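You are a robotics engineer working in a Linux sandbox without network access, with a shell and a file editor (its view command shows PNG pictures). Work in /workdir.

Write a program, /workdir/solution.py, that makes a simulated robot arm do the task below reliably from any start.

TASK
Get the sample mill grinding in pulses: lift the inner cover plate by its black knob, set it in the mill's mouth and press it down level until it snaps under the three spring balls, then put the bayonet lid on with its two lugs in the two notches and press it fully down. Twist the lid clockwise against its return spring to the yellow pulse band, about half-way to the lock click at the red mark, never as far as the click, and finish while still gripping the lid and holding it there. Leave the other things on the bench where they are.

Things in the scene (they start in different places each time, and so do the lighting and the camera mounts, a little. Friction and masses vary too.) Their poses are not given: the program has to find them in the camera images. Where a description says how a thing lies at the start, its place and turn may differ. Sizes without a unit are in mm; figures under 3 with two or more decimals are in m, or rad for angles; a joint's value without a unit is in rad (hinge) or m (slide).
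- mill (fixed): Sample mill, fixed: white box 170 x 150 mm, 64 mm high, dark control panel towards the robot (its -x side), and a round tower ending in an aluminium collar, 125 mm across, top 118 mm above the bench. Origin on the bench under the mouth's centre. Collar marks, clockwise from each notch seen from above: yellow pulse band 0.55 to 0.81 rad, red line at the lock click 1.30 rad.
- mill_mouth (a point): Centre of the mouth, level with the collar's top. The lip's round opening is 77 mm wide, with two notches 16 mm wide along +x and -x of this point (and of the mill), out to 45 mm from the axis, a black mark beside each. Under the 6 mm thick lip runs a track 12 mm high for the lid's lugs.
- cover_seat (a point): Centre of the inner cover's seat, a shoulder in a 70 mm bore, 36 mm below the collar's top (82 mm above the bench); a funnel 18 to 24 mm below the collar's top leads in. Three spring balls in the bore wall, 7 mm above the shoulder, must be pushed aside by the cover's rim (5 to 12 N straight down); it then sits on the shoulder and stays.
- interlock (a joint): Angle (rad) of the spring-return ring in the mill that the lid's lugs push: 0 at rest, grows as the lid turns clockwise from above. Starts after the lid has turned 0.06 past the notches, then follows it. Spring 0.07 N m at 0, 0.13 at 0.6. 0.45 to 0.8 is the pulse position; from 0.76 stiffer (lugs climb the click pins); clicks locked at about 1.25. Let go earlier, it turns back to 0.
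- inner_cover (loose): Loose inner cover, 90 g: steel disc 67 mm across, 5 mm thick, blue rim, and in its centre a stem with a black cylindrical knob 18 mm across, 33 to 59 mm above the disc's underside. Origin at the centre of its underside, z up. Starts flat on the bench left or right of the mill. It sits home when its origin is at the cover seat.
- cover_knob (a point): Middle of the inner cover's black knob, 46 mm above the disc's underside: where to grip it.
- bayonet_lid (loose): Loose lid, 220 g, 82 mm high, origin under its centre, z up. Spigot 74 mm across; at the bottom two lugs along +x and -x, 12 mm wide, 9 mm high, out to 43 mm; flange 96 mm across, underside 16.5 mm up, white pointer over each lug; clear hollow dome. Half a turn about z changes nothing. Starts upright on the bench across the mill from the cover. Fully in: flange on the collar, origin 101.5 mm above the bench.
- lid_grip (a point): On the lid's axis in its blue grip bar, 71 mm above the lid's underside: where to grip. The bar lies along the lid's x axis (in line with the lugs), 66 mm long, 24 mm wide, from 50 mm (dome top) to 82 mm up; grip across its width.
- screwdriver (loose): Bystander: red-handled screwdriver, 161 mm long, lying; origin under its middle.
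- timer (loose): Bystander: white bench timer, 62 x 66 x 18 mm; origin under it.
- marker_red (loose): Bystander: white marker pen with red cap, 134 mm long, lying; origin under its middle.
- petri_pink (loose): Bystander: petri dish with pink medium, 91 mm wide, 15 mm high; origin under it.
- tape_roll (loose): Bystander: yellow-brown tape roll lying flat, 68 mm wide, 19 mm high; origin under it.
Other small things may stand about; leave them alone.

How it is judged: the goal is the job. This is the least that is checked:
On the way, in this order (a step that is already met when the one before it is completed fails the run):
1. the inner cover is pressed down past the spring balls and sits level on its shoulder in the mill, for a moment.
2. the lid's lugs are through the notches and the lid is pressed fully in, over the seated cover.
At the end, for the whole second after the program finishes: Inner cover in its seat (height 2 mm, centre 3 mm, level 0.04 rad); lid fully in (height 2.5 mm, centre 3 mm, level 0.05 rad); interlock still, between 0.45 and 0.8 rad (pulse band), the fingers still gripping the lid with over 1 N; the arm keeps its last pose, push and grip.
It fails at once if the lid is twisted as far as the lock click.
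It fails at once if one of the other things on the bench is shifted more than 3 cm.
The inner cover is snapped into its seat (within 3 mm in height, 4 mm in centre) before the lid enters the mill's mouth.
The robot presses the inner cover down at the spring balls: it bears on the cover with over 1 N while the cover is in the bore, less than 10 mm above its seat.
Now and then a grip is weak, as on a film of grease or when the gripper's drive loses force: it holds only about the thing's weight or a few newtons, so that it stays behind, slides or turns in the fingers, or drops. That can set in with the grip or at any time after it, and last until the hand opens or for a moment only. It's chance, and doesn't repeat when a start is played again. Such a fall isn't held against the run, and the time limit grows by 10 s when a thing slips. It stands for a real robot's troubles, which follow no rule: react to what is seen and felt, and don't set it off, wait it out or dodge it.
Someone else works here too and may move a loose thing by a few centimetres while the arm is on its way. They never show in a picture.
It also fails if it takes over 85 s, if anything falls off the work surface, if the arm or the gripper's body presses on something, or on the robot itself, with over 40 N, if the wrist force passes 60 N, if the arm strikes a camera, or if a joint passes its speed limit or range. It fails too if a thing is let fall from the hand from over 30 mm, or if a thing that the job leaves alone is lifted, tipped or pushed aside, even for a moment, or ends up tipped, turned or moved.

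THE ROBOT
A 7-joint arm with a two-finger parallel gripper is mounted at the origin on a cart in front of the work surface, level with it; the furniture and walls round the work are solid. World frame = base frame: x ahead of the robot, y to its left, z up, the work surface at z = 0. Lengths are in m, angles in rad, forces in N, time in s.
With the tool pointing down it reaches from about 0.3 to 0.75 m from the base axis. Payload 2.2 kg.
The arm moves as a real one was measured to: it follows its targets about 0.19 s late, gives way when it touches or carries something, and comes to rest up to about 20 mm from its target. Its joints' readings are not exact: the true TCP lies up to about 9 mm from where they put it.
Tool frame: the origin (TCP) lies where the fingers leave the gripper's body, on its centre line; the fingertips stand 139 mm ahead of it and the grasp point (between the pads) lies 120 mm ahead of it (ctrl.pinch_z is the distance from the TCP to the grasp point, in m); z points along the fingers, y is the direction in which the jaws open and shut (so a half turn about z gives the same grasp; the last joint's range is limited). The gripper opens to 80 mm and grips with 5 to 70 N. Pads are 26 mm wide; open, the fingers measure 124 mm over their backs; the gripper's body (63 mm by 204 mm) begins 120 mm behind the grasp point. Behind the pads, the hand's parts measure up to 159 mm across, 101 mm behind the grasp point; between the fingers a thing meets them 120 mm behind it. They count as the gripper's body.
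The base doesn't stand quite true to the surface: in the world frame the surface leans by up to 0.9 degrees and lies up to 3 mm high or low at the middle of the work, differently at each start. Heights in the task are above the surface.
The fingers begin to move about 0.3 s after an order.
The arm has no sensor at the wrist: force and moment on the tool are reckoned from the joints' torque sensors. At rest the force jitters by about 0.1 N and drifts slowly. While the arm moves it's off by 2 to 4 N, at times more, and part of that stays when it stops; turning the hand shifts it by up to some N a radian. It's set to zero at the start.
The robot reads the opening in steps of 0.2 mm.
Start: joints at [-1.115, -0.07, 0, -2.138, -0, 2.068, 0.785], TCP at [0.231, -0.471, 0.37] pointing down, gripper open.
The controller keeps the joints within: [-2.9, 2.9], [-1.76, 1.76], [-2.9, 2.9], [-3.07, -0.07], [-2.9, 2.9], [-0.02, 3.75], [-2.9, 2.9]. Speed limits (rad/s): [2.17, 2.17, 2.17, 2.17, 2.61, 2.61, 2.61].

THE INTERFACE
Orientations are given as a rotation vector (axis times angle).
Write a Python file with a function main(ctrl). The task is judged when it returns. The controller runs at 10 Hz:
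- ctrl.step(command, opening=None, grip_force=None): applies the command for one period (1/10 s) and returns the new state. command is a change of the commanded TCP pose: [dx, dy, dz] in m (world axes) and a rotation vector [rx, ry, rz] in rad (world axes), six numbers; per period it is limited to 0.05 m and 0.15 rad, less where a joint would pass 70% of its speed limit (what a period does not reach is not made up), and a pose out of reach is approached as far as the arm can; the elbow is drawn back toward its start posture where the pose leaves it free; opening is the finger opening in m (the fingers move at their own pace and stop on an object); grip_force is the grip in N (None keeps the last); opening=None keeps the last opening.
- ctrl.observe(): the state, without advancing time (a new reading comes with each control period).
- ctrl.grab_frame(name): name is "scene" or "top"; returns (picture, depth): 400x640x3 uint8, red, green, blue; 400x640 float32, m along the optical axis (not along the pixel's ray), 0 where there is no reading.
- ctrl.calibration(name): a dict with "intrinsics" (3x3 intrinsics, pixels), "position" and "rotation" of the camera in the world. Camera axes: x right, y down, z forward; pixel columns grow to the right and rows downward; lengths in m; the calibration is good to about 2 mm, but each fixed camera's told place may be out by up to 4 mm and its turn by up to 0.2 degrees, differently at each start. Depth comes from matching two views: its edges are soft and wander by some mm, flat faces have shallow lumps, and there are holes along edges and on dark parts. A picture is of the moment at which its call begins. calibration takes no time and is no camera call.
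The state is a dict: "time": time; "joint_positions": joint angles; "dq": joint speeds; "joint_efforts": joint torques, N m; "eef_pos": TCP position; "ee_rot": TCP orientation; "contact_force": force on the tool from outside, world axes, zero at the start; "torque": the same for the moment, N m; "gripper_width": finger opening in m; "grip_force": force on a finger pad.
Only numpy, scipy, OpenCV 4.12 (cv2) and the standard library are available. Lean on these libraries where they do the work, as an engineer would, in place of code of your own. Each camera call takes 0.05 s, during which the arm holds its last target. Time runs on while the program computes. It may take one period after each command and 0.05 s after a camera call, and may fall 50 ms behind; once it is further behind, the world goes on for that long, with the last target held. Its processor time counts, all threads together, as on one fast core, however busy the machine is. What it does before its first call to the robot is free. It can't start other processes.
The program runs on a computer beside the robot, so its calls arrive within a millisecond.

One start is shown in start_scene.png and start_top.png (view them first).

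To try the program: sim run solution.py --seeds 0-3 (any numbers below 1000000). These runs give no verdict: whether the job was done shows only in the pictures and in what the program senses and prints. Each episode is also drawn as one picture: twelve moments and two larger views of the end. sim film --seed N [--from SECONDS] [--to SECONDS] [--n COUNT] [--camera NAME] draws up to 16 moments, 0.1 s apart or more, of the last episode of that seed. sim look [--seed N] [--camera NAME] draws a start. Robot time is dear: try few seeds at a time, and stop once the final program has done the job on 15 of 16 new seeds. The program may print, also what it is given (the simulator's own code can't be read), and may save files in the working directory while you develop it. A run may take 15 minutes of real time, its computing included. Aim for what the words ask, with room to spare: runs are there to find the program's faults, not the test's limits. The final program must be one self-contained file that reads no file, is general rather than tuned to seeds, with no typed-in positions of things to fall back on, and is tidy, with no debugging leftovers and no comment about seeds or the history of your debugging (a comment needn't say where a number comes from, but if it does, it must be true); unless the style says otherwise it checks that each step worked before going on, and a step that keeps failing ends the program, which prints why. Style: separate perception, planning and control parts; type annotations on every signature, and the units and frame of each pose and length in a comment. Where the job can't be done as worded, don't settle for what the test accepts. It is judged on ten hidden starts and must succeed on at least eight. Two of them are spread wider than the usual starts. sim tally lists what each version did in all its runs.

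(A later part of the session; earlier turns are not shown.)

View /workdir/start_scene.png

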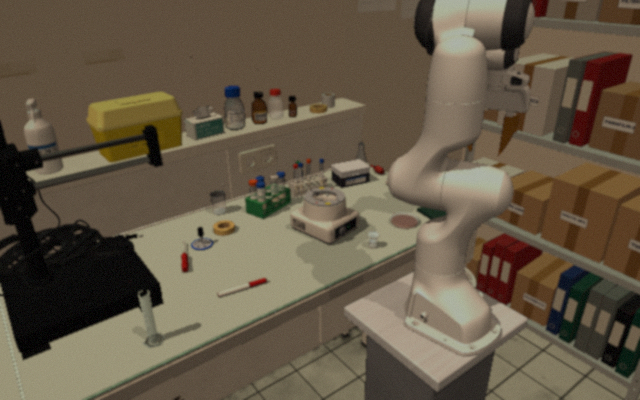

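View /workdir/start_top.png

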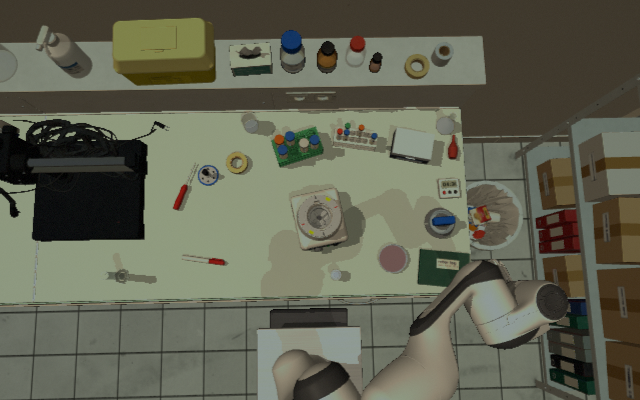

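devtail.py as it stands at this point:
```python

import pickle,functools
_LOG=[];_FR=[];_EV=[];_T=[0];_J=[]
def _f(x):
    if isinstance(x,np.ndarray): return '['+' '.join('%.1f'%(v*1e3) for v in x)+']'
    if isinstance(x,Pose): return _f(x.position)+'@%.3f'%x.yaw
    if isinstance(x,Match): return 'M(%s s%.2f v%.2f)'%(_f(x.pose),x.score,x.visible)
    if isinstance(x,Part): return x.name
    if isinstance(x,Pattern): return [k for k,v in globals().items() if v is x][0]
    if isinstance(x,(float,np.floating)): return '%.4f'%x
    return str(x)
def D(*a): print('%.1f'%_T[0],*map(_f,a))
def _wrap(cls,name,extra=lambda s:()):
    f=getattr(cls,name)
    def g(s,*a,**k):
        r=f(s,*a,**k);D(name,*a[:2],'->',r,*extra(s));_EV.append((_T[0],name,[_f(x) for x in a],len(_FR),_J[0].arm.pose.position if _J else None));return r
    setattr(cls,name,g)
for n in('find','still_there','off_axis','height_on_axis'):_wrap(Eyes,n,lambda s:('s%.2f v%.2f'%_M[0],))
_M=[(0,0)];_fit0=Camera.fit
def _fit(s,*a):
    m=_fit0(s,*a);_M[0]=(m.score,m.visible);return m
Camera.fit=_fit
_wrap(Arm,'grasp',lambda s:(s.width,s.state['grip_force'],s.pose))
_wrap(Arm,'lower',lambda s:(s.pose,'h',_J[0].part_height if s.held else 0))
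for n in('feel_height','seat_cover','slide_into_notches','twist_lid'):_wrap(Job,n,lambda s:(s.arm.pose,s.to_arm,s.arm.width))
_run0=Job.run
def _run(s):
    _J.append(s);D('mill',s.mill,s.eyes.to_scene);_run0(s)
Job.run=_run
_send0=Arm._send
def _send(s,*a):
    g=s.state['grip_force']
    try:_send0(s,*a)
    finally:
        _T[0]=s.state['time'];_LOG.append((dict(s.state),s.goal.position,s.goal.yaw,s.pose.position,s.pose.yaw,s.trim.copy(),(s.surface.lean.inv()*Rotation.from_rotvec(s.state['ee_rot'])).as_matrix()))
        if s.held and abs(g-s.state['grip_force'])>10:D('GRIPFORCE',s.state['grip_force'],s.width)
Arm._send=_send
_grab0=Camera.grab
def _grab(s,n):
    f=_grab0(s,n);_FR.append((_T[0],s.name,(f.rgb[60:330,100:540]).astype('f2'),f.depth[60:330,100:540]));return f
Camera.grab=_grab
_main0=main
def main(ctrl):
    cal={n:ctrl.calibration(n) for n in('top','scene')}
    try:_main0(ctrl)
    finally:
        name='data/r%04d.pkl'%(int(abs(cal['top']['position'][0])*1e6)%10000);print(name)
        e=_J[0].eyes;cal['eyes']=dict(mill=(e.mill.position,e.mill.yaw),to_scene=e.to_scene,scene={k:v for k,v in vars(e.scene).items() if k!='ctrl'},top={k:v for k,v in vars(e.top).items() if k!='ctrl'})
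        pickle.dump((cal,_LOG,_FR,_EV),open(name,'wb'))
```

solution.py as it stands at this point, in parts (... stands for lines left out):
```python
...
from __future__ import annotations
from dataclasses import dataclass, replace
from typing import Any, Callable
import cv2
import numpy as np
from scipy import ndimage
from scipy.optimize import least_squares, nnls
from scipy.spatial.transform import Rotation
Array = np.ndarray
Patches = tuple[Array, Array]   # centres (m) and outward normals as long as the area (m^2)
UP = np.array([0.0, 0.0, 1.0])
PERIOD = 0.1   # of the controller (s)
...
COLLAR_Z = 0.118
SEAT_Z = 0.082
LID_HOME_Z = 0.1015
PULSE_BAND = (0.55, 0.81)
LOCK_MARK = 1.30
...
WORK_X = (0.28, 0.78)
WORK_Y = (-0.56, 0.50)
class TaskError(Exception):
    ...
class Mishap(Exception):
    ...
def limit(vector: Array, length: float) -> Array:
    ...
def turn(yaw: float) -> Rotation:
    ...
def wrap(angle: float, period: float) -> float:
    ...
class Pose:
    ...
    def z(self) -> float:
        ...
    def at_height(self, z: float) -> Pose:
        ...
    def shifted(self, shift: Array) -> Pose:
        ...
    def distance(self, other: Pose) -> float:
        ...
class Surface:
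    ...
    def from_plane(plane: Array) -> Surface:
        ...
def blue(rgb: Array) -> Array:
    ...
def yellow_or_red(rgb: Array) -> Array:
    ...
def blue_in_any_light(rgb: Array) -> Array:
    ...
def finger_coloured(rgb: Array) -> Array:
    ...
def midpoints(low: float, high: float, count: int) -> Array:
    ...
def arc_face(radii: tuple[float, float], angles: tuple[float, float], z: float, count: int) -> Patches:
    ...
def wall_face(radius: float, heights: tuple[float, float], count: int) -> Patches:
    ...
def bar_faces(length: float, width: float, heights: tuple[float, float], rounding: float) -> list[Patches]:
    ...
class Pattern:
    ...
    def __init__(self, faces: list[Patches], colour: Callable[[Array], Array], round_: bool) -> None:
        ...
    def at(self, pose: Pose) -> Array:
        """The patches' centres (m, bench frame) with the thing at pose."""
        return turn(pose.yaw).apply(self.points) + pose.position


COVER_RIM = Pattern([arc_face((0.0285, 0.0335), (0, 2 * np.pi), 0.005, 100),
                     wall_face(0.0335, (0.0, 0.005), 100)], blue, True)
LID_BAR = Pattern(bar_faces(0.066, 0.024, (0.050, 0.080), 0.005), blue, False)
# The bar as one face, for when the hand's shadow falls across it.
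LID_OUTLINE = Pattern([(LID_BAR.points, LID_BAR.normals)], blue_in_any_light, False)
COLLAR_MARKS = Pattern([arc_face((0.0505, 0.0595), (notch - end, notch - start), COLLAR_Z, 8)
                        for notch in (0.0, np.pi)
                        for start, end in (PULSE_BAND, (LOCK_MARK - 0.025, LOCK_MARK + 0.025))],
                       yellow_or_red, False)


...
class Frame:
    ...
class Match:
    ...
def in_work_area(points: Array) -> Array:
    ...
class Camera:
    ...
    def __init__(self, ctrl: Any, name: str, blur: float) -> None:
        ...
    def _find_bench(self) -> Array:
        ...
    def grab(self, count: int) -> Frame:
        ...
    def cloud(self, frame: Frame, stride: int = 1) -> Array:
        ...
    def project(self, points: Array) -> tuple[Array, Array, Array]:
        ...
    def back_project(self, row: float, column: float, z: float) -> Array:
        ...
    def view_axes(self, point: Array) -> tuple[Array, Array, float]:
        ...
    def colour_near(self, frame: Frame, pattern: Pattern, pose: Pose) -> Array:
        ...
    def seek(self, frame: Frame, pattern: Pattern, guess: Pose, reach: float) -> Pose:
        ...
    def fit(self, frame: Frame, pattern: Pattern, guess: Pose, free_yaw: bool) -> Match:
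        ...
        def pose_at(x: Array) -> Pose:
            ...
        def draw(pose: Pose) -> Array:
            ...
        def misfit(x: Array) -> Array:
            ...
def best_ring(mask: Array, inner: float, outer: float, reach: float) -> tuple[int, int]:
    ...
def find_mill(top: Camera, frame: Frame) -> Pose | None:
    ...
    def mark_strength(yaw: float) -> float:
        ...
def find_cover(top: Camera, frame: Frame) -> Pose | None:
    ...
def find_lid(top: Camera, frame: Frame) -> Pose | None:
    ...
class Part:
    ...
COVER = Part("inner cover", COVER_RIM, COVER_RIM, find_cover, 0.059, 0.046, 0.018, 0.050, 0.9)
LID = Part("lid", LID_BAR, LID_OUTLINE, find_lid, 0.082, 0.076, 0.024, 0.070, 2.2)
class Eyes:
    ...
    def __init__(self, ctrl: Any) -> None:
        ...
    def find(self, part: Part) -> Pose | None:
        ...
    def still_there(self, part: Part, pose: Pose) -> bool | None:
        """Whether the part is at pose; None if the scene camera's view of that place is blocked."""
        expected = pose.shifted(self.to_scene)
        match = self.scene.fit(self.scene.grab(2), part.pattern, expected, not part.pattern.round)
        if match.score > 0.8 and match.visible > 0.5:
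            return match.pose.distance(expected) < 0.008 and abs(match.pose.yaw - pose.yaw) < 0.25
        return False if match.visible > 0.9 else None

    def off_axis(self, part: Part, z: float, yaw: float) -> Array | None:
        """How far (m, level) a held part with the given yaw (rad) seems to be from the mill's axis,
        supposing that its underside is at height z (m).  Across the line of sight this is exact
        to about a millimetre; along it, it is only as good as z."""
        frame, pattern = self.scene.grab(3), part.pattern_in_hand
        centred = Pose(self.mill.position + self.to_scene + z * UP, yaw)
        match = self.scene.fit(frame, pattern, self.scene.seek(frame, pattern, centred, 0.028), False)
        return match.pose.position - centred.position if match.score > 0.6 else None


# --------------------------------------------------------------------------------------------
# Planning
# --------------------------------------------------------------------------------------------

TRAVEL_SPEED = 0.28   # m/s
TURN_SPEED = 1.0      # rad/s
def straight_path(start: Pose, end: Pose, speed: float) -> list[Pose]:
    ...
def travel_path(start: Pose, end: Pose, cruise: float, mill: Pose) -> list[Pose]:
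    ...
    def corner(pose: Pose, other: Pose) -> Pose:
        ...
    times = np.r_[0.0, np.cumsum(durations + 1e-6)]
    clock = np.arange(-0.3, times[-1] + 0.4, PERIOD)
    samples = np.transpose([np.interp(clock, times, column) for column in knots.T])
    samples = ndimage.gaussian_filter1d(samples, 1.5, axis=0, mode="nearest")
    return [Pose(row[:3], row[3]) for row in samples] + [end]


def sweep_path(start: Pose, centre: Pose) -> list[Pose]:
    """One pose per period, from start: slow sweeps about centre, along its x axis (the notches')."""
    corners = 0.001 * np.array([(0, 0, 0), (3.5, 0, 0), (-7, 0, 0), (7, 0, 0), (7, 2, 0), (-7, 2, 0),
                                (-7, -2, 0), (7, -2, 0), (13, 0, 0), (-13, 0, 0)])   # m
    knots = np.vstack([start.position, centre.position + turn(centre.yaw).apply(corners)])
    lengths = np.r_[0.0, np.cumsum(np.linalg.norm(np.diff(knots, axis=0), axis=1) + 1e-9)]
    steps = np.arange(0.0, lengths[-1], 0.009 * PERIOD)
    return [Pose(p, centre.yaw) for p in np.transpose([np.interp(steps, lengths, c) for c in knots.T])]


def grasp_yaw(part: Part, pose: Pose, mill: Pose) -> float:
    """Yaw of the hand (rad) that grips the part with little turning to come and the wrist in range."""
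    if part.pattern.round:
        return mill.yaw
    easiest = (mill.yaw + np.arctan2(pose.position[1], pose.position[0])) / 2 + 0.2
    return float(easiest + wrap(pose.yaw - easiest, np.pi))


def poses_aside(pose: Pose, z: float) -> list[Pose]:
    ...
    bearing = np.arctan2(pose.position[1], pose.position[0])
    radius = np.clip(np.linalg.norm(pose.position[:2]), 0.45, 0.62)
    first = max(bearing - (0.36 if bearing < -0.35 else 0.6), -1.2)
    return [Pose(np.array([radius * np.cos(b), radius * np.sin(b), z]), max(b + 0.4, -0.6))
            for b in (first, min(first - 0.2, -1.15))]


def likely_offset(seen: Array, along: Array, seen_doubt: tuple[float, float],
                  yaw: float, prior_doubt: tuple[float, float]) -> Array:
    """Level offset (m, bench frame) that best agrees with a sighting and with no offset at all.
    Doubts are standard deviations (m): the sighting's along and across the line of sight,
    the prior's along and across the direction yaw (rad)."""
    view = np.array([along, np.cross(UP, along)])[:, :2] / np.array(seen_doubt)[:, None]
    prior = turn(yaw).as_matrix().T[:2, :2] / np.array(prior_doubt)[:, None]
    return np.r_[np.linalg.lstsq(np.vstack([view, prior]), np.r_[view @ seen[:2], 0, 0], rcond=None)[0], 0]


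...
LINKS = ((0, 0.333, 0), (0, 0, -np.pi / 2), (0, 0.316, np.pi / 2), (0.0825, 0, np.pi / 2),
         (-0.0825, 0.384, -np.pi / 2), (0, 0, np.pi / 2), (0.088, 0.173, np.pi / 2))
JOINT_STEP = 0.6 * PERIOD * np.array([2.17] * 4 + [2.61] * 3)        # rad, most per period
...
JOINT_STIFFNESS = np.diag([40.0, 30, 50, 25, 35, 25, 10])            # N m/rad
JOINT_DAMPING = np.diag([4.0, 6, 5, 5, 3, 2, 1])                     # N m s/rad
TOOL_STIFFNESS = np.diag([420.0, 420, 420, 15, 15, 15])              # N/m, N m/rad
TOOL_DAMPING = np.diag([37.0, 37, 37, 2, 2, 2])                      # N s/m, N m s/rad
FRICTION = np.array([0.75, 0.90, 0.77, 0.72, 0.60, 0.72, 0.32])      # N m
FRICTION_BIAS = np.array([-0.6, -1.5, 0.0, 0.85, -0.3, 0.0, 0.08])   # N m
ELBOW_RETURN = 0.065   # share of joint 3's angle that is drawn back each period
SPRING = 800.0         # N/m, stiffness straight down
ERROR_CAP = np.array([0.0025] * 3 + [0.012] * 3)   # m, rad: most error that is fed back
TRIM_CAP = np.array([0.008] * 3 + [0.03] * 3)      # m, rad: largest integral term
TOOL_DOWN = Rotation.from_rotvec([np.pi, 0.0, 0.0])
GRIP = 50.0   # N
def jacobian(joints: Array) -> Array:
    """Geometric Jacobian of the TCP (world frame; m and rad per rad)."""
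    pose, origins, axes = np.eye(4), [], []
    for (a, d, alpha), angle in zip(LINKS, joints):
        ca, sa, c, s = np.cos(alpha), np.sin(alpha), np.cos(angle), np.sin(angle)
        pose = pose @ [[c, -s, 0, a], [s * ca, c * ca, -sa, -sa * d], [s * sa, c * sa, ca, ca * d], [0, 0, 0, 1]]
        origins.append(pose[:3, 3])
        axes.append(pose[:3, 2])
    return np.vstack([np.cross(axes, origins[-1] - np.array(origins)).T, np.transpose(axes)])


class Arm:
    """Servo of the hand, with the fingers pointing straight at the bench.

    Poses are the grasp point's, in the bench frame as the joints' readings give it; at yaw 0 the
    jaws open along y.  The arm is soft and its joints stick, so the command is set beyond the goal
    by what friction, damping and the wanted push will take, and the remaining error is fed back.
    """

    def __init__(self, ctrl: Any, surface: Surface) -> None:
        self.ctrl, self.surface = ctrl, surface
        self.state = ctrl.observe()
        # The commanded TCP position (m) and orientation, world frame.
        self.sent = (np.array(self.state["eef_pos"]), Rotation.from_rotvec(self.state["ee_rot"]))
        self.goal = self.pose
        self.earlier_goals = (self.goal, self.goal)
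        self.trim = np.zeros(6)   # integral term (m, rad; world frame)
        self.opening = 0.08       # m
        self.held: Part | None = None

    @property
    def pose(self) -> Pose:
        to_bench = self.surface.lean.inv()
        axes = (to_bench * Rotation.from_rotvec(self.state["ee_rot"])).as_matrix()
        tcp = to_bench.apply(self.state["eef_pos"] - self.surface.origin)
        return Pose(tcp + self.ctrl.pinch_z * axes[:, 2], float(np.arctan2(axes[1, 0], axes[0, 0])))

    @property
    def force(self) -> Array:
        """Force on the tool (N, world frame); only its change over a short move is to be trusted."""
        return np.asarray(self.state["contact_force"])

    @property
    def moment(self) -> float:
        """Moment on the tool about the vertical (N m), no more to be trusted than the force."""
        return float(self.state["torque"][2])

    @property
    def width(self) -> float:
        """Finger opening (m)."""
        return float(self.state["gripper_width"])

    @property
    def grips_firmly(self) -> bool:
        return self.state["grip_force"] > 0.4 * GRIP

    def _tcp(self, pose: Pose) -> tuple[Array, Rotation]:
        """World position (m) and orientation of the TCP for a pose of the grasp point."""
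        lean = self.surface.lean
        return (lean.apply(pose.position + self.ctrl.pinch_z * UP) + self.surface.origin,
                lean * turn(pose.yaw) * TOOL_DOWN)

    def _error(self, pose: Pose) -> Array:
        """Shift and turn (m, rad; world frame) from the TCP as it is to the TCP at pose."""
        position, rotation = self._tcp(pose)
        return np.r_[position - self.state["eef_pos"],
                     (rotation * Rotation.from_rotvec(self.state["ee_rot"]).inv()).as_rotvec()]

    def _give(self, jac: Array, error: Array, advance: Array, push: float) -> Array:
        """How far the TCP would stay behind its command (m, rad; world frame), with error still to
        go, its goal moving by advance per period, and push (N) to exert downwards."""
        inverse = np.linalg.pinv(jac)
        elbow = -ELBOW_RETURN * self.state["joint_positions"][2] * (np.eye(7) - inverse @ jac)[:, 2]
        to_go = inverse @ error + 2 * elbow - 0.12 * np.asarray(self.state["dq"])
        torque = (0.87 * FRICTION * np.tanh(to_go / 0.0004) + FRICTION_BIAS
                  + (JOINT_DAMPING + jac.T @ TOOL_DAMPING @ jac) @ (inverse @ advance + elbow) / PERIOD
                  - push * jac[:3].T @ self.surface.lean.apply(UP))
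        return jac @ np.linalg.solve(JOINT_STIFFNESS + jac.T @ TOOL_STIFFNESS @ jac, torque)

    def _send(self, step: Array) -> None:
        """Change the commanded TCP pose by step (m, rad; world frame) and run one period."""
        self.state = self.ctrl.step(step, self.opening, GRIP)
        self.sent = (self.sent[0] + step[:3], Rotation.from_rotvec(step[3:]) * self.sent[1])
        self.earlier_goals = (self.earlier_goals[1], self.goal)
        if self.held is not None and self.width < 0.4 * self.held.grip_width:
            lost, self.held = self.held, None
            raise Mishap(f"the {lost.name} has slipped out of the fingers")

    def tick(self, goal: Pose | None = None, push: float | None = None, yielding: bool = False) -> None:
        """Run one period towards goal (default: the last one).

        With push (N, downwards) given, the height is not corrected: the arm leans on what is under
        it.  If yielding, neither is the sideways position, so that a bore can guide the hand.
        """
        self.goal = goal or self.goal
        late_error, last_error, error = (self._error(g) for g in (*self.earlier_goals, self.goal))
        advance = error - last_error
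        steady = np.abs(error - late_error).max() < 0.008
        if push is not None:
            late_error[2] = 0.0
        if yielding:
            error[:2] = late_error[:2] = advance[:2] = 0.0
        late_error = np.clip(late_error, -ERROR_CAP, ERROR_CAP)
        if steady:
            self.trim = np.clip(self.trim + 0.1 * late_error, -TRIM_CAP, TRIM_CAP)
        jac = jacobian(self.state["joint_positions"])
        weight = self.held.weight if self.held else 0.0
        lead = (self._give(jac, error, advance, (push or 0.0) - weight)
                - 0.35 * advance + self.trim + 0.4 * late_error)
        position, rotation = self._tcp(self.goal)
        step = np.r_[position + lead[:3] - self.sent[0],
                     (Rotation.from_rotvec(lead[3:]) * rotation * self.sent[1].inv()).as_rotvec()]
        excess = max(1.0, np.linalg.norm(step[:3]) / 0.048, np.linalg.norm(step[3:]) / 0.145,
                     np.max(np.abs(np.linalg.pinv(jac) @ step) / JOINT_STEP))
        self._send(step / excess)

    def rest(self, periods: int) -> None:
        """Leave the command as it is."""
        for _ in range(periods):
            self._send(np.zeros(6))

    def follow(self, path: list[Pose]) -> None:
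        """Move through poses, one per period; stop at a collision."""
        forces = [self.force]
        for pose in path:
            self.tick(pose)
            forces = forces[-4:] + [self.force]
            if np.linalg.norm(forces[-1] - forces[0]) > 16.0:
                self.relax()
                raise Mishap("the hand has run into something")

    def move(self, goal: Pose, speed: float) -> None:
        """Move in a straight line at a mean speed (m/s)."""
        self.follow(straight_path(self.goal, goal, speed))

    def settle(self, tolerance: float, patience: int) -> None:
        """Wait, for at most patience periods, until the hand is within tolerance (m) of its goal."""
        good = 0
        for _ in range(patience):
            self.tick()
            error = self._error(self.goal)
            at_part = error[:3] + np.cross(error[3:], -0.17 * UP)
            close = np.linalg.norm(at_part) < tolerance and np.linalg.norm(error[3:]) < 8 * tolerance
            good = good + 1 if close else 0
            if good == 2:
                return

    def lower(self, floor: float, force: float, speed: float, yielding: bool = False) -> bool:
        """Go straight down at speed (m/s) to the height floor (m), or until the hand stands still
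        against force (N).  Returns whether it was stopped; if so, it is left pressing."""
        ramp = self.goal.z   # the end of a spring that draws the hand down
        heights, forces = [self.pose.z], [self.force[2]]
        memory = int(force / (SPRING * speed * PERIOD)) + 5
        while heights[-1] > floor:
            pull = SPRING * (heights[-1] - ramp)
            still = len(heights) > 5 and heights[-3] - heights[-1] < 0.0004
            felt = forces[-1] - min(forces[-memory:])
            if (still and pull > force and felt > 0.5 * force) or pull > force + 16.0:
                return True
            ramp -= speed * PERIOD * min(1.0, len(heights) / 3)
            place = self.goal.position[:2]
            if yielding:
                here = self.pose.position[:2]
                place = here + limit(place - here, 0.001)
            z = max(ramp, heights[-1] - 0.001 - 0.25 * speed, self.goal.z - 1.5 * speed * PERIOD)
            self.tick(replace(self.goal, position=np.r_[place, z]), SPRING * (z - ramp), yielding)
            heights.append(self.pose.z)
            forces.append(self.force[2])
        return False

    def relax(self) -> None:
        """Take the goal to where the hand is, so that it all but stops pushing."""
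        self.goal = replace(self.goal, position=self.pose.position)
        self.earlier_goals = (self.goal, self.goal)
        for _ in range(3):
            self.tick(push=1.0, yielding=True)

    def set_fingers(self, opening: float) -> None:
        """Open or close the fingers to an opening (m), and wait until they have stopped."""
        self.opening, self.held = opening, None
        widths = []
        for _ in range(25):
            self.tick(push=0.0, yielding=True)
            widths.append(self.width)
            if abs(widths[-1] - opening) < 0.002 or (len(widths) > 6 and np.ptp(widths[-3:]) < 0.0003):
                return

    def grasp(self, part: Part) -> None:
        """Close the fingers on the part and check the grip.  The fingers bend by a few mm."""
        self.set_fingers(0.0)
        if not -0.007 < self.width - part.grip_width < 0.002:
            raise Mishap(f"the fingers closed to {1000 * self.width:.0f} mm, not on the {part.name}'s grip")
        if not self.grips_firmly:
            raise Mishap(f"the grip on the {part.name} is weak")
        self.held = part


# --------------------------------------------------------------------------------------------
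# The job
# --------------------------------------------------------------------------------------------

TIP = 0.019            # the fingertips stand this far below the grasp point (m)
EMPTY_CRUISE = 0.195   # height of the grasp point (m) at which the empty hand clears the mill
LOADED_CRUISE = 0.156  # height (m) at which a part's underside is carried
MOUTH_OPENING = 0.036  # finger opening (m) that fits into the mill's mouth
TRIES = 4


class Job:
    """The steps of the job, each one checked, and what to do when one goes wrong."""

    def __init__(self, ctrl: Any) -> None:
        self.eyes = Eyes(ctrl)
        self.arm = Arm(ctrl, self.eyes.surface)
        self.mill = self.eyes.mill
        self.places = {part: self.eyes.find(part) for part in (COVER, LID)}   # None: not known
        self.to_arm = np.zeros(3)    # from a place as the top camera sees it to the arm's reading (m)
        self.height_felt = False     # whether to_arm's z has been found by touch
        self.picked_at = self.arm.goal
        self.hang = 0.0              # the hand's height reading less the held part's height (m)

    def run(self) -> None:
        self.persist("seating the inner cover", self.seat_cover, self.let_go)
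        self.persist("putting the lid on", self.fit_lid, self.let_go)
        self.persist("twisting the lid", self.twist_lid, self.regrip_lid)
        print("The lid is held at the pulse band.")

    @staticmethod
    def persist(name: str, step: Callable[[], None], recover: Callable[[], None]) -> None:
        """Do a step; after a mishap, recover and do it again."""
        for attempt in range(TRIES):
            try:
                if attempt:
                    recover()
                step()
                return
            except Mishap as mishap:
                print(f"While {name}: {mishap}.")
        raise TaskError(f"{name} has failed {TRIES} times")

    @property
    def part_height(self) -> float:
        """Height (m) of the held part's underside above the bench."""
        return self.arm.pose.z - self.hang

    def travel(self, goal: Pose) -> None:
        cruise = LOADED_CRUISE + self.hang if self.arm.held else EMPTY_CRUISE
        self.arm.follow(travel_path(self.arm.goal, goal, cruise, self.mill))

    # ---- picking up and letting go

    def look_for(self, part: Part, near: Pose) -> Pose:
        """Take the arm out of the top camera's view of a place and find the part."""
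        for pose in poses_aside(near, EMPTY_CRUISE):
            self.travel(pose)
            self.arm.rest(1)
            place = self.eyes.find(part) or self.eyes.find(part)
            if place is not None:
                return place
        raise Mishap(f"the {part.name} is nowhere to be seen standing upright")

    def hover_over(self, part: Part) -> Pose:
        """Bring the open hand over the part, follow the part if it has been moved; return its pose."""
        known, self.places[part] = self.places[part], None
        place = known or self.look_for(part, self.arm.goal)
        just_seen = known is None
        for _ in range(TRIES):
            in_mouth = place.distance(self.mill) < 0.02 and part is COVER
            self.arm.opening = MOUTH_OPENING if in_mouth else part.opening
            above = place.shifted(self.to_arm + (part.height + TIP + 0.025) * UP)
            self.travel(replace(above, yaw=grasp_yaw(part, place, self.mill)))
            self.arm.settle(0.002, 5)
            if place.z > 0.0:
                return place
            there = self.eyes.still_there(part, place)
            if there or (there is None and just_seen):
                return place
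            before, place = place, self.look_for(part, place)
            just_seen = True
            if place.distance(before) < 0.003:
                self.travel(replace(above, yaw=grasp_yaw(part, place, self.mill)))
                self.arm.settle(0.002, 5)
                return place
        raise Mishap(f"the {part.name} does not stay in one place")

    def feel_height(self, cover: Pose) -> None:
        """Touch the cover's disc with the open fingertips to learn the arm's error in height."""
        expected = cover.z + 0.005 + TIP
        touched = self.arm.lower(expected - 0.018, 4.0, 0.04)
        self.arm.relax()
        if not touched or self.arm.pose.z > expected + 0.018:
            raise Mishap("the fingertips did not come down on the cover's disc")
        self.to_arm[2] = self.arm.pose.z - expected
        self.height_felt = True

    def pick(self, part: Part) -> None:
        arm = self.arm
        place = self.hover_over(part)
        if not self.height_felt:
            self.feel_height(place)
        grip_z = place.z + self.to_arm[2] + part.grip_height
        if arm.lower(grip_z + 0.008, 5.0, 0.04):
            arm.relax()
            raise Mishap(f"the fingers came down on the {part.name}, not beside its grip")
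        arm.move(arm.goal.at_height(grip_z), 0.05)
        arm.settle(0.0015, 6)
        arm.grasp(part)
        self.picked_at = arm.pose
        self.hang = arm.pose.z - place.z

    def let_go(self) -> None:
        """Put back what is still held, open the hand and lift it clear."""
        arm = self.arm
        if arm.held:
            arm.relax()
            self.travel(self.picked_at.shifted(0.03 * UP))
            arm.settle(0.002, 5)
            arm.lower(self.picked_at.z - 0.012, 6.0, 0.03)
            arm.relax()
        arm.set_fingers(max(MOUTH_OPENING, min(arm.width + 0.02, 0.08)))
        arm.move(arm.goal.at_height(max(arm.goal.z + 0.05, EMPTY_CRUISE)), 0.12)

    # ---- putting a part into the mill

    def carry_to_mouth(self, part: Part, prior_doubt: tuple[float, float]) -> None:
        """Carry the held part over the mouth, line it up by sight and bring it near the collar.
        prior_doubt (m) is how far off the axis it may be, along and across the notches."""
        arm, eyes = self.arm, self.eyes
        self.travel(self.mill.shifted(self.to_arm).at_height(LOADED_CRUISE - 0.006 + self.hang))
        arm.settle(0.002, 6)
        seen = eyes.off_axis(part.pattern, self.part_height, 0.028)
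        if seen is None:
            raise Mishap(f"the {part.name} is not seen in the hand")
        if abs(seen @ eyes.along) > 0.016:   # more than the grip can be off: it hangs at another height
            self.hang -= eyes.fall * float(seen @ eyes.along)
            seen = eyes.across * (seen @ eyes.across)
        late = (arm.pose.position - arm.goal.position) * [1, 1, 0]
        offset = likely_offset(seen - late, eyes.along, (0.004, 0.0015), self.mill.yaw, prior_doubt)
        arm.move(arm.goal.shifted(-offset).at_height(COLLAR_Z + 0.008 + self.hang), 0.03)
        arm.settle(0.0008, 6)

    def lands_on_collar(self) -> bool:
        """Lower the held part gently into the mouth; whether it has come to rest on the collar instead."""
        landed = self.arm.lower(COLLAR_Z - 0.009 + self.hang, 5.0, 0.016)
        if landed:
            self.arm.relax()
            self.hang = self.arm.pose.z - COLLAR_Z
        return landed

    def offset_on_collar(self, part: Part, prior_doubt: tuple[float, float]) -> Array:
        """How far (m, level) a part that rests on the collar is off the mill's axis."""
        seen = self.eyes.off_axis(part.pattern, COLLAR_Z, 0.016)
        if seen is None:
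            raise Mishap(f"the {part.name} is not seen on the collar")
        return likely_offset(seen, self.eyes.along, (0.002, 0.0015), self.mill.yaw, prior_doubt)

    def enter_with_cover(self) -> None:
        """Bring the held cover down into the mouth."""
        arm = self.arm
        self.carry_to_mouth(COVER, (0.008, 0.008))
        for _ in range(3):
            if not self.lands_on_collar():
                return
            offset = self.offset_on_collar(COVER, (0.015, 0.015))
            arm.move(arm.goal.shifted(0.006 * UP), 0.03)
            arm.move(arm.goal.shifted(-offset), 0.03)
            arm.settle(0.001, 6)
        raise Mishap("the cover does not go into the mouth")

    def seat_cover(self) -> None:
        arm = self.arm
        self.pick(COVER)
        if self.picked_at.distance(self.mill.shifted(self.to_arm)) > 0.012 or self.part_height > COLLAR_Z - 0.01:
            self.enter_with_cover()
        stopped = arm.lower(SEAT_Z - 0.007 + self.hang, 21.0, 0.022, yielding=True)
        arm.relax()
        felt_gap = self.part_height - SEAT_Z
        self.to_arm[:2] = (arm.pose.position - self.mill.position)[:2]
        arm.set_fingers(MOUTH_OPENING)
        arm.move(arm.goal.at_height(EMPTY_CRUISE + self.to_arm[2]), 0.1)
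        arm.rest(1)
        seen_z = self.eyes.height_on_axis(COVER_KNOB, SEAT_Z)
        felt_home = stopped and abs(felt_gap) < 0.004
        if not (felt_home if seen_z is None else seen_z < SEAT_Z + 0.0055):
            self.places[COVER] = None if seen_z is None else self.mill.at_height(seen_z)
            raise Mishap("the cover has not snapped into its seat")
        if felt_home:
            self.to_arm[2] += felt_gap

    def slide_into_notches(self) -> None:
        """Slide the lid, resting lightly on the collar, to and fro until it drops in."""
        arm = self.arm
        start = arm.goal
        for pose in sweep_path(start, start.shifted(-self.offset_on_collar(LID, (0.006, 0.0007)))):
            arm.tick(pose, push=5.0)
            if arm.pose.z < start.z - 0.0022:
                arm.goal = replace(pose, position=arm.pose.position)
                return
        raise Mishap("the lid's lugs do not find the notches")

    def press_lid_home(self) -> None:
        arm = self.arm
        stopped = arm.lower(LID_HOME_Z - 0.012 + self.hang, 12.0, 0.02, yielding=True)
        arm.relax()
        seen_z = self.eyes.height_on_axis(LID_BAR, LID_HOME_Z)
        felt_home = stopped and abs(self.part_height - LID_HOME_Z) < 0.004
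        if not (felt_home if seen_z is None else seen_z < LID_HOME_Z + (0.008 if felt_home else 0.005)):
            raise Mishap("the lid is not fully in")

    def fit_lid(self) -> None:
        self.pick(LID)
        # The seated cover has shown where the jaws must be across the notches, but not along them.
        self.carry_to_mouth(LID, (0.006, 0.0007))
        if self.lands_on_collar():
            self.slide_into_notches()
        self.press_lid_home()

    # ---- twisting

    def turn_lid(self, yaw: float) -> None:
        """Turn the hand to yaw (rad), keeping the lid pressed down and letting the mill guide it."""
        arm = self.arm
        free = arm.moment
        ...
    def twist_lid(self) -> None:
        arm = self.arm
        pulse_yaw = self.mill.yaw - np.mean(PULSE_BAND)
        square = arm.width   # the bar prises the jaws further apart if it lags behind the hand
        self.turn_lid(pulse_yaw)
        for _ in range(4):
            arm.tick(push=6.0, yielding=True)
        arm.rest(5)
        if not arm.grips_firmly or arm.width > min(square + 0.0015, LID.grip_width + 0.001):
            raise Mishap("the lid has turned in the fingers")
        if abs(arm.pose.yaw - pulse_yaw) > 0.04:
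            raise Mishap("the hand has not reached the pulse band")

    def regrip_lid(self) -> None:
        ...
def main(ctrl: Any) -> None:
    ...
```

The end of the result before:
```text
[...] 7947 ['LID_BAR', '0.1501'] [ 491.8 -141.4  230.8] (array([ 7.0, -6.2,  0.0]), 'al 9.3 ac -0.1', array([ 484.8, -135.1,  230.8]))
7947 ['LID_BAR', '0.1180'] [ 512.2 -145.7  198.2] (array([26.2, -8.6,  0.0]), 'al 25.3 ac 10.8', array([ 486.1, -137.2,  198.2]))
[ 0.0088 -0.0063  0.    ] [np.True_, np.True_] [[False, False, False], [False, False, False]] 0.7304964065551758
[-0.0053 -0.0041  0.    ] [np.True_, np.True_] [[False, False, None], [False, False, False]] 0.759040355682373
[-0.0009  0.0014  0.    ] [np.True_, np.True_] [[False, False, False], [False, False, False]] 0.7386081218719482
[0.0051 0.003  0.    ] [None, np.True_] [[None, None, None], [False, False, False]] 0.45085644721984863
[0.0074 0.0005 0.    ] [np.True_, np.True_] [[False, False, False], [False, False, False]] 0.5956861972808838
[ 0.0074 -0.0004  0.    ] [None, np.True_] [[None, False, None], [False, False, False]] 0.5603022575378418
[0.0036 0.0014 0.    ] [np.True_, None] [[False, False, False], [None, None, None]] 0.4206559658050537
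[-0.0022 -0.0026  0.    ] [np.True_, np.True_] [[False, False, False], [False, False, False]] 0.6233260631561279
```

```bash
cd /workdir; python3 - <<'E'
s=open('solution.py').read()
def rep(a,b,n=1):
    global s
    assert s.count(a)==n,(a,s.count(a));s=s.replace(a,b)
def cut(a,b,new):
    global s
    i=s.index(a);j=s.index(b,i);s=s[:i]+new+s[j:]
rep('''# The bar as one face, for when the hand's shadow falls across it.
LID_OUTLINE = Pattern([(LID_BAR.points, LID_BAR.normals)]''','''# The bar as one face, for when the hand's shadow falls across it.  Seen so, it seems 3 mm higher.
LID_OUTLINE = Pattern([(LID_BAR.points + 0.003 * UP, LID_BAR.normals)]''')
rep('''        return match.pose.position - centred.position if match.score > 0.6 else None
''','''        return match.pose.position - centred.position if match.score > 0.6 else None

    def lid_height(self) -> float | None:
        """Height (m) of the lid's underside, if it is seen on the mill's axis, lugs at the notches."""
        offset = self.off_axis(LID, LID_HOME_Z, self.mill.yaw)
        if offset is None or abs(offset @ self.across) > 0.008:
            return None
        return LID_HOME_Z + self.fall * float(offset @ self.along)
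''')
cut("def likely_offset","# ------","")
cut("def sweep_path","def grasp_yaw",'''def sweep_path(centre: Pose) -> list[Pose]:
    """One pose per period: slow, widening sweeps about centre, mainly along its x axis."""
    corners = 0.001 * np.array([(0, 0, 0), (4, 0, 0), (-5, 0, 0), (-5, 2.2, 0), (5, 2.2, 0), (5, -2.2, 0),
                                (-5, -2.2, 0), (-11, 0, 0), (11, 0, 0)])   # m
    knots = centre.position + turn(centre.yaw).apply(corners)
    lengths = np.r_[0.0, np.cumsum(np.linalg.norm(np.diff(knots, axis=0), axis=1))]
    steps = np.arange(0.0, lengths[-1], 0.009 * PERIOD)
    return [Pose(p, centre.yaw) for p in np.transpose([np.interp(steps, lengths, c) for c in knots.T])]


''')
rep("    easiest = (mill.yaw + np.arctan2(pose.position[1], pose.position[0])) / 2 + 0.2\n","    easiest = np.arctan2(pose.position[1], pose.position[0]) / 2 + 0.5\n")
rep('''    def follow(self, path: list[Pose]) -> None:
        """Move through poses, one per period; stop at a collision."""
        forces = [self.force]
        for pose in path:
            self.tick(pose)
''','''    def follow(self, path: list[Pose], check: Callable[[], None] | None = None) -> None:
        """Move through poses, one per period, calling check after each; stop at a collision."""
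        forces = [self.force]
        for pose in path:
            self.tick(pose)
            if check:
                check()
''')
rep('''        if not self.grips_firmly:
            raise Mishap(f"the grip on the {part.name} is weak")
''','')
rep('''    def grips_firmly(self) -> bool:
        return self.state["grip_force"] > 0.4 * GRIP
''','''    def grip(self) -> float:
        """Force on a finger pad (N)."""
        return float(self.state["grip_force"])
''')
rep('''        """Close the fingers on the part and check the grip.  The fingers bend by a few mm."""''','''        """Close the fingers on the part and check the width; they bend by a few mm as they grip."""''')
rep("-0.007 < self.width","-0.008 < self.width")
rep("self.width < 0.4 * self.held.grip_width","self.width < 0.35 * self.held.grip_width")
cut("class Job:","    def run(",'''class Job:
    """The steps of the job, each one checked, and what to do when one goes wrong."""

    def __init__(self, ctrl: Any) -> None:
        self.eyes = Eyes(ctrl)
        self.arm = Arm(ctrl, self.eyes.surface)
        self.mill = self.eyes.mill
        # Where the parts were last known to be (top camera's bench frame); None if not known.
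        self.places = {part: self.eyes.find(part) for part in (COVER, LID)}
        self.to_arm = np.zeros(3)   # from a place as the top camera sees it to the arm's reading (m)
        self.height_felt = False    # whether to_arm's z has been found by touch
        self.picked: tuple[Pose, Pose] = (self.arm.goal, self.mill)   # hand and part at the last grasp
        self.hang = 0.0             # the hand's height reading less the held part's height (m)
        self.cover_shift: float | None = None   # what show_broadside gave for the cover (m)
        self.regripped: set[Part] = set()

''')
cut("    def travel(self","    # ---- picking",'''    def travel(self, goal: Pose) -> None:
        """Take the hand to goal, over the top of everything unless it is close by."""
        arm = self.arm
        if goal.distance(arm.goal) < 0.01:
            path = straight_path(arm.goal, goal, 0.1)
        else:
            cruise = LOADED_CRUISE + self.hang if arm.held else EMPTY_CRUISE
            path = travel_path(arm.goal, goal, cruise, self.mill)
        arm.follow(path, self.check_grip)

    def check_grip(self) -> None:
        """Ask for a fresh grip when the grip is felt to be weak.  If a fresh one on the same part
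        is no better, the work goes on with it, and the later checks tell whether it held."""
        part = self.arm.held
        if part and self.arm.grip < 0.4 * GRIP and part not in self.regripped:
            self.regripped.add(part)
            raise Mishap(f"the grip on the {part.name} is weak")

''')
cut("    def hover_over(","    def feel_height",'''    def go_over(self, part: Part, place: Pose) -> None:
        """Bring the open hand to just above the part at place."""
        self.arm.opening = MOUTH_OPENING if part is COVER and self.in_mouth(place) else part.opening
        above = place.position + self.to_arm + (part.height + TIP + 0.025) * UP
        self.travel(Pose(above, grasp_yaw(part, place, self.mill)))
        self.arm.settle(0.002, 5)

    def in_mouth(self, place: Pose) -> bool:
        return place.distance(self.mill) < 0.012 and place.z < COLLAR_Z - 0.010

    def approach(self, part: Part) -> Pose:
        """Go over the part, following it if it has been moved meanwhile; return its pose."""
        place, self.places[part] = self.places[part], None
        if place is not None:
            self.go_over(part, place)
            if self.eyes.still_there(part, place):
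                return place
        for _ in range(TRIES):
            before, place = place, self.look_for(part, place or self.arm.goal)
            self.go_over(part, place)
            settled = place.z > 0.0 or (before is not None and place.distance(before) < 0.003)
            if settled or self.eyes.still_there(part, place) is not False:
                return place
        raise Mishap(f"the {part.name} does not stay in one place")

''')
rep("            return match.pose.distance(expected) < 0.008 and abs(match.pose.yaw - pose.yaw) < 0.25","            return bool(match.pose.distance(expected) < 0.008 and abs(match.pose.yaw - pose.yaw) < 0.25)")
rep("place = self.hover_over(part)","place = self.approach(part)")
cut("        self.picked_at = arm.pose","    def slide_into_notches",'''        self.picked = (arm.pose, place)
        self.hang = arm.pose.z - place.z

    def let_go(self) -> None:
        """Put back what is still held, open the hand and lift it clear."""
        arm, part = self.arm, self.arm.held
        if part:
            hand, place = self.picked
            arm.relax()
            self.travel(hand.at_height(min(arm.goal.z, hand.z + 0.03)))
            arm.settle(0.002, 5)
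            arm.lower(hand.z - 0.012, 6.0, 0.03)
            arm.relax()
            self.places[part] = place
        arm.set_fingers(float(np.clip(arm.width + 0.02, MOUTH_OPENING, 0.08)))
        arm.move(arm.goal.shifted(0.06 * UP), 0.1)

    # ---- putting a part into the mill

    def sight(self, part: Part, z: float) -> Array:
        """How far (m, level) the held part, at height z (m), seems to be from the mill's axis."""
        seen = self.eyes.off_axis(part, z, self.arm.pose.yaw)
        if seen is None:
            raise Mishap(f"the {part.name} is not seen in the hand")
        return seen

    def show_broadside(self, part: Part, doubt: float) -> float:
        """Carry the held part over the mill and show it to the scene camera with the pads broadside.

        Returns how far (m) the part sits along the pads, plus an error that is the same for both
        parts.  A part that seems over doubt (m) too near or too far has slid down or up instead.
        """
        arm, eyes = self.arm, self.eyes
        over = self.mill.shifted(self.to_arm).at_height(LOADED_CRUISE + self.hang)
        self.travel(replace(over, yaw=eyes.broadside))
        arm.settle(0.0015, 6)
        seen = self.sight(part, self.part_height)
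        if abs(seen @ eyes.along) > doubt:
            self.hang -= eyes.fall * float(seen @ eyes.along)
        return float((seen - (arm.pose.position - self.mill.position)) @ eyes.across)

    def lands_on_collar(self) -> bool:
        """Lower the held part gently into the mouth; whether it has come to rest on the collar instead."""
        landed = self.arm.lower(COLLAR_Z - 0.009 + self.hang, 5.0, 0.016)
        if landed:
            self.arm.relax()
            self.hang = self.arm.pose.z - COLLAR_Z
        return landed

    def enter_with_cover(self) -> None:
        """Line the held cover up by sight and bring it down into the mouth."""
        arm = self.arm
        self.cover_shift = self.show_broadside(COVER, 0.018)
        arm.move(replace(arm.goal.at_height(COLLAR_Z + 0.018 + self.hang), yaw=self.mill.yaw), 0.04)
        arm.settle(0.002, 4)
        for _ in range(3):
            offset = self.sight(COVER, self.part_height)
            over = Pose(arm.pose.position - offset, self.mill.yaw).at_height(COLLAR_Z + 0.007 + self.hang)
            if arm.goal.z < over.z:
                arm.move(arm.goal.at_height(over.z), 0.03)
            arm.move(over, 0.03)
            arm.settle(0.0015, 5)
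            if not self.lands_on_collar():
                return
        raise Mishap("the cover does not go into the mouth")

    def press_cover(self, hang: float) -> float | None:
        """Press the cover down with well over what the spring balls take, the hand's height reading
        being hang (m) above it.  Returns how far (m) it stopped above its seat; None if it did not."""
        stopped = self.arm.lower(SEAT_Z - 0.008 + hang, 21.0, 0.022, yielding=True)
        self.arm.relax()
        return self.arm.pose.z - hang - SEAT_Z if stopped else None

    def seat_cover(self) -> None:
        arm = self.arm
        self.cover_shift = None
        self.pick(COVER)
        if not self.in_mouth(self.picked[1]):
            self.enter_with_cover()
        gap = self.press_cover(self.hang)
        self.to_arm[:2] = (arm.pose.position - self.mill.position)[:2]
        arm.set_fingers(MOUTH_OPENING - 0.004)
        if gap is None or abs(gap) > 0.004:
            print("The cover has slid in the fingers or stopped short: pressing it with the fingertips.")
            gap = self.press_cover(self.to_arm[2] + TIP + 0.005)
            if gap is None or abs(gap) > 0.005:
                raise Mishap("the cover has not snapped into its seat")
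        self.to_arm[2] += gap
        arm.move(arm.goal.at_height(EMPTY_CRUISE - 0.01), 0.1)

''')
cut("    def slide_into_notches","    # ---- twisting",'''    def slide_into_notches(self, centre: Pose) -> None:
        """Slide the lid, resting lightly on the collar, about the hand's pose centre until it drops in."""
        arm = self.arm
        level = arm.pose.z
        for pose in sweep_path(centre.at_height(level)):
            arm.tick(pose, push=5.0)
            if arm.pose.z < level - 0.0022:
                arm.goal = replace(pose, position=arm.pose.position)
                return
        raise Mishap("the lid's lugs do not find the notches")

    def press_lid_home(self) -> None:
        arm = self.arm
        stopped = arm.lower(LID_HOME_Z - 0.012 + self.hang, 12.0, 0.02, yielding=True)
        arm.relax()
        seen_z = self.eyes.lid_height()
        felt_home = stopped and abs(self.part_height - LID_HOME_Z) < 0.004
        if not (felt_home if seen_z is None else seen_z < LID_HOME_Z + (0.009 if felt_home else 0.004)):
            raise Mishap("the lid is not fully in")

    def fit_lid(self) -> None:
        """The hand goes where it seated the cover, less the difference in how the two sit in it."""
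        arm = self.arm
        self.pick(LID)
        cover_shift = -self.to_arm @ self.eyes.across if self.cover_shift is None else self.cover_shift
        shift = self.show_broadside(LID, 0.012) - cover_shift
        over = self.mill.shifted(self.to_arm - turn(self.mill.yaw).apply([shift, 0.0, 0.0]))
        arm.move(over.at_height(COLLAR_Z + 0.010 + self.hang), 0.03)
        arm.settle(0.0007, 8)
        if self.lands_on_collar() and (self.eyes.lid_height() or COLLAR_Z) > LID_HOME_Z + 0.006:
            self.slide_into_notches(over)
        self.press_lid_home()

''')
rep('''        if not arm.grips_firmly or arm.width > min(square + 0.0015, LID.grip_width + 0.001):
''','''        self.check_grip()
        if arm.grip < 3.0 or arm.width > LID.grip_width + 0.001:   # a bar that lags prises the jaws apart
''')
rep('''        square = arm.width   # the bar prises the jaws further apart if it lags behind the hand
''','')
open('solution.py','w').write(s)
t=open('devtail.py').read()
t=t.replace("'height_on_axis'","'lid_height'").replace("'slide_into_notches',","'slide_into_notches','show_broadside',")
open('devtail.py','w').write(t)
E
cat solution.py devtail.py > dev.py; sim run dev.py --seeds 2-5
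```

```text
seed 2: ran (46.1 s)
  peaks (forces smoothed over 0.04 s; joint_speed as a share of its limit): {'wrist_N': 18.27, 'joint_speed': 0.31}; upsets: ['inner_cover was moved 19 mm at 1.9 s']
  printed:
    0.0 find inner cover -> [456.5 -326.9 0.0]@0.000 s0.96 v1.00
    0.0 find lid -> [591.1 215.4 0.0]@1.821 s0.99 v1.00
    0.0 mill [519.2 -2.5 0.0]@-0.286 [-0.7 1.5 0.0]
    3.5 still_there inner cover [456.5 -326.9 0.0]@0.000 -> False s0.89 v0.72
    5.7 find inner cover -> [473.1 -335.8 0.0]@0.000 s0.96 v1.00
    8.1 still_there inner cover [473.1 -335.8 0.0]@0.000 -> None s0.93 v0.43
    10.5 lower 0.0060 4.0000 -> True [473.3 -336.3 30.8]@-0.286 h 0
    10.8 feel_height [473.1 -335.8 0.0]@0.000 -> None [473.9 -336.7 31.7]@-0.286 [0.0 0.0 7.7] 0.0501
    10.8 lower 0.0617 5.0000 -> False [473.9 -336.7 31.7]@-0.286 h 0
    12.8 grasp inner cover -> None 0.0146 49.9999 [472.5 -336.7 53.9]@-0.287
    16.5 off_axis inner cover 0.1563 -> [7.2 0.1 0.0] s0.92 v1.00
    16.5 show_broadside inner cover 0.0180 -> 0.0050 [519.3 -3.4 210.2]@0.962 [0.0 0.0 7.7] 0.0146
    19.4 off_axis inner cover 0.1363 -> [7.2 -3.4 0.0] s0.97 v1.00
    21.9 lower 0.1629 5.0000 -> False [511.4 0.7 161.4]@-0.286 h 0.1075
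    24.3 lower 0.1279 21.0000 -> True [515.2 -1.4 134.2]@-0.287 h 0.0803
    25.8 seat_cover -> None [517.1 -1.9 180.5]@-0.287 [-3.4 1.3 6.6] 0.0320
    29.4 still_there lid [591.1 215.4 0.0]@1.821 -> True s0.96 v1.00
    30.9 lower 0.0906 5.0000 -> False [587.0 217.8 86.7]@1.820 h 0
    32.6 grasp lid -> None 0.0219 49.9021 [588.5 217.6 83.2]@1.822
    35.9 off_axis lid 0.1564 -> [-6.4 2.8 0.0] s0.93 v1.00
    35.9 show_broadside lid 0.0120 -> -0.0010 [515.2 -0.2 239.7]@0.961 [-3.4 1.3 6.6] 0.0219
    40.9 lower 0.1922 5.0000 -> False [521.3 -3.2 191.4]@-0.286 h 0.1082
    42.0 lower 0.1727 12.0000 -> True [521.8 -2.9 183.8]@-0.287 h 0.1006
    42.4 off_axis lid 0.1015 -> [2.4 -0.2 0.0] s0.92 v1.00
    42.4 lid_height -> 0.1025 s0.92 v1.00
    44.8 twist_lid -> None [522.1 -3.6 184.3]@-0.965 [-3.4 1.3 6.6] 0.0219
    The lid is held at the pulse band.
    data/r2449.pkl
seed 3: ran (44.6 s)
  peaks (forces smoothed over 0.04 s; joint_speed as a share of its limit): {'wrist_N': 19.81, 'joint_speed': 0.33}; upsets: ['inner_cover was moved 25 mm at 1.6 s']
  printed:
    0.0 find inner cover -> [541.2 -427.9 0.0]@0.000 s0.97 v1.00
    0.0 find lid -> [514.0 132.9 0.0]@1.941 s0.99 v1.00
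    0.0 mill [475.6 -91.3 0.0]@0.054 [5.4 2.6 0.0]
    3.9 still_there inner cover [541.2 -427.9 0.0]@0.000 -> None s0.00 v0.10
    6.3 find inner cover -> [528.4 -406.5 0.0]@0.000 s0.97 v1.00
    8.9 still_there inner cover [528.4 -406.5 0.0]@0.000 -> None s0.00 v0.16
    11.4 lower 0.0060 4.0000 -> True [529.4 -406.4 26.2]@0.057 h 0
    11.7 feel_height [528.4 -406.5 0.0]@0.000 -> None [530.1 -406.9 27.2]@0.056 [0.0 0.0 3.2] 0.0501
    11.7 lower 0.0572 5.0000 -> False [530.1 -406.9 27.2]@0.056 h 0
    13.7 grasp inner cover -> None 0.0146 50.0001 [529.1 -406.0 49.6]@0.054
    17.1 off_axis inner cover 0.1568 -> [2.2 -1.7 0.0] s0.93 v1.00
    17.1 show_broadside inner cover 0.0180 -> 0.0008 [475.0 -91.7 206.4]@0.883 [0.0 0.0 3.2] 0.0146
    19.1 off_axis inner cover 0.1364 -> [5.0 -5.4 0.0] s0.94 v1.00
    21.6 lower 0.1586 5.0000 -> False [470.1 -86.0 158.3]@0.054 h 0.1088
    24.1 lower 0.1236 21.0000 -> True [473.7 -87.9 130.4]@0.054 h 0.0809
    25.6 seat_cover -> None [476.3 -88.3 180.5]@0.055 [-1.4 3.3 2.6] 0.0320
    29.0 still_there lid [514.0 132.9 0.0]@1.941 -> True s0.93 v1.00
    30.5 lower 0.0866 5.0000 -> False [512.6 136.2 82.8]@1.942 h 0
    32.1 grasp lid -> None 0.0219 49.9567 [514.3 135.6 79.7]@1.941
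    35.2 off_axis lid 0.1557 -> [-3.7 2.1 0.0] s0.91 v1.00
    35.2 show_broadside lid 0.0120 -> -0.0021 [473.5 -87.8 235.4]@0.882 [-1.4 3.3 2.6] 0.0219
    39.4 lower 0.1887 5.0000 -> False [477.1 -88.5 187.5]@0.054 h 0.1078
    40.5 lower 0.1692 12.0000 -> True [477.8 -88.3 179.6]@0.053 h 0.1000
    40.9 off_axis lid 0.1015 -> [3.8 -4.4 0.0] s0.92 v1.00
    40.9 lid_height -> 0.1042 s0.92 v1.00
    43.3 twist_lid -> None [478.7 -87.5 180.0]@-0.624 [-1.4 3.3 2.6] 0.0219
    The lid is held at the pulse band.
    data/r8273.pkl
seed 4: ran (45.1 s)
  peaks (forces smoothed over 0.04 s; joint_speed as a share of its limit): {'wrist_N': 18.75, 'joint_speed': 0.52}
  printed:
    0.0 find inner cover -> [507.8 -407.8 0.0]@0.000 s0.95 v1.00
    0.0 find lid -> [560.5 125.5 0.0]@2.687 s0.99 v1.00
    0.0 mill [497.3 -144.7 0.0]@-0.299 [6.9 -0.0 0.0]
    3.5 still_there inner cover [507.8 -407.8 0.0]@0.000 -> None s0.00 v0.13
    5.8 find inner cover -> [507.9 -407.8 0.0]@0.000 s0.95 v1.00
    10.7 lower 0.0060 4.0000 -> True [507.9 -408.3 28.4]@-0.299 h 0
    11.0 feel_height [507.9 -407.8 0.0]@0.000 -> None [508.7 -409.0 29.6]@-0.299 [0.0 0.0 5.6] 0.0501
    11.0 lower 0.0596 5.0000 -> False [508.7 -409.0 29.6]@-0.299 h 0
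    13.1 grasp inner cover -> None 0.0134 49.9749 [508.3 -408.2 52.1]@-0.299
    16.6 off_axis inner cover 0.1560 -> [3.9 9.7 0.0] s0.86 v1.00
    16.6 show_broadside inner cover 0.0180 -> 0.0106 [496.9 -145.3 208.1]@0.853 [0.0 0.0 5.6] 0.0134
    19.4 off_axis inner cover 0.1365 -> [4.1 -2.2 0.0] s0.88 v1.00
    21.8 lower 0.1611 5.0000 -> False [492.6 -141.8 160.8]@-0.299 h 0.1088
    24.3 lower 0.1261 21.0000 -> True [493.8 -142.4 132.5]@-0.299 h 0.0805
    25.8 seat_cover -> None [495.6 -144.1 180.4]@-0.300 [-2.9 2.1 4.7] 0.0320
    28.2 still_there lid [560.5 125.5 0.0]@2.687 -> True s0.95 v1.00
    29.6 lower 0.0887 5.0000 -> False [557.6 126.6 88.4]@-0.453 h 0
    31.2 grasp lid -> None 0.0219 49.7973 [558.2 127.7 80.9]@-0.454
    35.0 off_axis lid 0.1562 -> [-2.3 11.3 0.0] s0.91 v1.00
    35.0 show_broadside lid 0.0120 -> 0.0067 [494.0 -141.5 237.1]@0.851 [-2.9 2.1 4.7] 0.0219
    39.9 lower 0.1899 5.0000 -> False [497.9 -143.9 188.9]@-0.299 h 0.1080
    41.0 lower 0.1704 12.0000 -> True [498.4 -143.5 181.2]@-0.299 h 0.1003
    41.4 off_axis lid 0.1015 -> [4.4 -1.1 0.0] s0.89 v1.00
    41.4 lid_height -> 0.1033 s0.89 v1.00
    43.8 twist_lid -> None [501.5 -139.5 181.3]@-0.974 [-2.9 2.1 4.7] 0.0219
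    The lid is held at the pulse band.
    data/r7947.pkl
seed 5: ran (45.2 s)
  peaks (forces smoothed over 0.04 s; joint_speed as a share of its limit): {'wrist_N': 19.26, 'joint_speed': 0.56}
  printed:
    0.0 find inner cover -> [531.5 156.1 0.0]@0.000 s0.96 v1.00
    0.0 find lid -> [503.7 -317.2 0.0]@1.479 s0.99 v1.00
    0.0 mill [461.8 -87.7 0.0]@-0.156 [8.0 0.2 0.0]
    5.0 still_there inner cover [531.5 156.1 0.0]@0.000 -> True s0.91 v1.00
    7.5 lower 0.0060 4.0000 -> True [532.9 156.5 28.4]@-0.155 h 0
    7.8 feel_height [531.5 156.1 0.0]@0.000 -> None [533.8 156.1 29.7]@-0.155 [0.0 0.0 5.7] 0.0501
    7.8 lower 0.0597 5.0000 -> False [533.8 156.1 29.7]@-0.155 h 0
    9.8 grasp inner cover -> None 0.0146 50.0001 [532.1 156.6 51.7]@-0.156
    13.1 off_axis inner cover 0.1571 -> [-1.8 5.4 0.0] s0.82 v1.00
    13.1 show_broadside inner cover 0.0180 -> 0.0034 [461.1 -87.8 208.7]@0.863 [0.0 0.0 5.7] 0.0146
    15.7 off_axis inner cover 0.1364 -> [2.8 -3.7 0.0] s0.88 v1.00
    18.1 lower 0.1607 5.0000 -> False [457.3 -84.9 160.2]@-0.157 h 0.1085
    20.6 lower 0.1257 21.0000 -> True [459.6 -86.8 132.0]@-0.156 h 0.0804
    22.1 seat_cover -> None [462.1 -86.7 180.7]@-0.155 [-1.9 0.6 4.7] 0.0320
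    25.6 still_there lid [503.7 -317.2 0.0]@1.479 -> True s0.94 v0.89
    27.1 lower 0.0887 5.0000 -> False [502.0 -315.5 84.6]@1.481 h 0
    28.9 grasp lid -> None 0.0219 49.9835 [502.9 -316.4 81.1]@1.477
    32.1 off_axis lid 0.1569 -> [-5.3 -1.2 0.0] s0.93 v1.00
    32.1 show_broadside lid 0.0120 -> -0.0031 [459.8 -87.7 238.1]@0.865 [-1.9 0.6 4.7] 0.0219
    36.0 lower 0.1901 5.0000 -> True [466.6 -88.0 197.2]@-0.155 h 0.1160
    36.3 off_axis lid 0.1015 -> [29.2 -23.7 0.0] s0.94 v1.00
    36.3 lid_height -> 0.1191 s0.94 v1.00
    39.5 slide_into_notches [466.4 -88.2 4.7]@-0.156 -> None [470.1 -88.2 194.8]@-0.157 [-1.9 0.6 4.7] 0.0219
    41.1 lower 0.1689 12.0000 -> True [470.2 -88.8 181.7]@-0.156 h 0.1024
    41.5 off_axis lid 0.1015 -> [6.7 -2.6 0.0] s0.93 v1.00
    41.5 lid_height -> 0.1047 s0.93 v1.00
    43.9 twist_lid -> None [470.0 -90.4 182.2]@-0.831 [-1.9 0.6 4.7] 0.0219
    The lid is held at the pulse band.
    data/r8211.pkl
seed 2 drawn, picture: /workdir/pics/film_22_2.png
seed 3 drawn, picture: /workdir/pics/film_22_3.png
seed 4 drawn, picture: /workdir/pics/film_22_4.png
seed 5 drawn, picture: /workdir/pics/film_22_5.png
4 run
```

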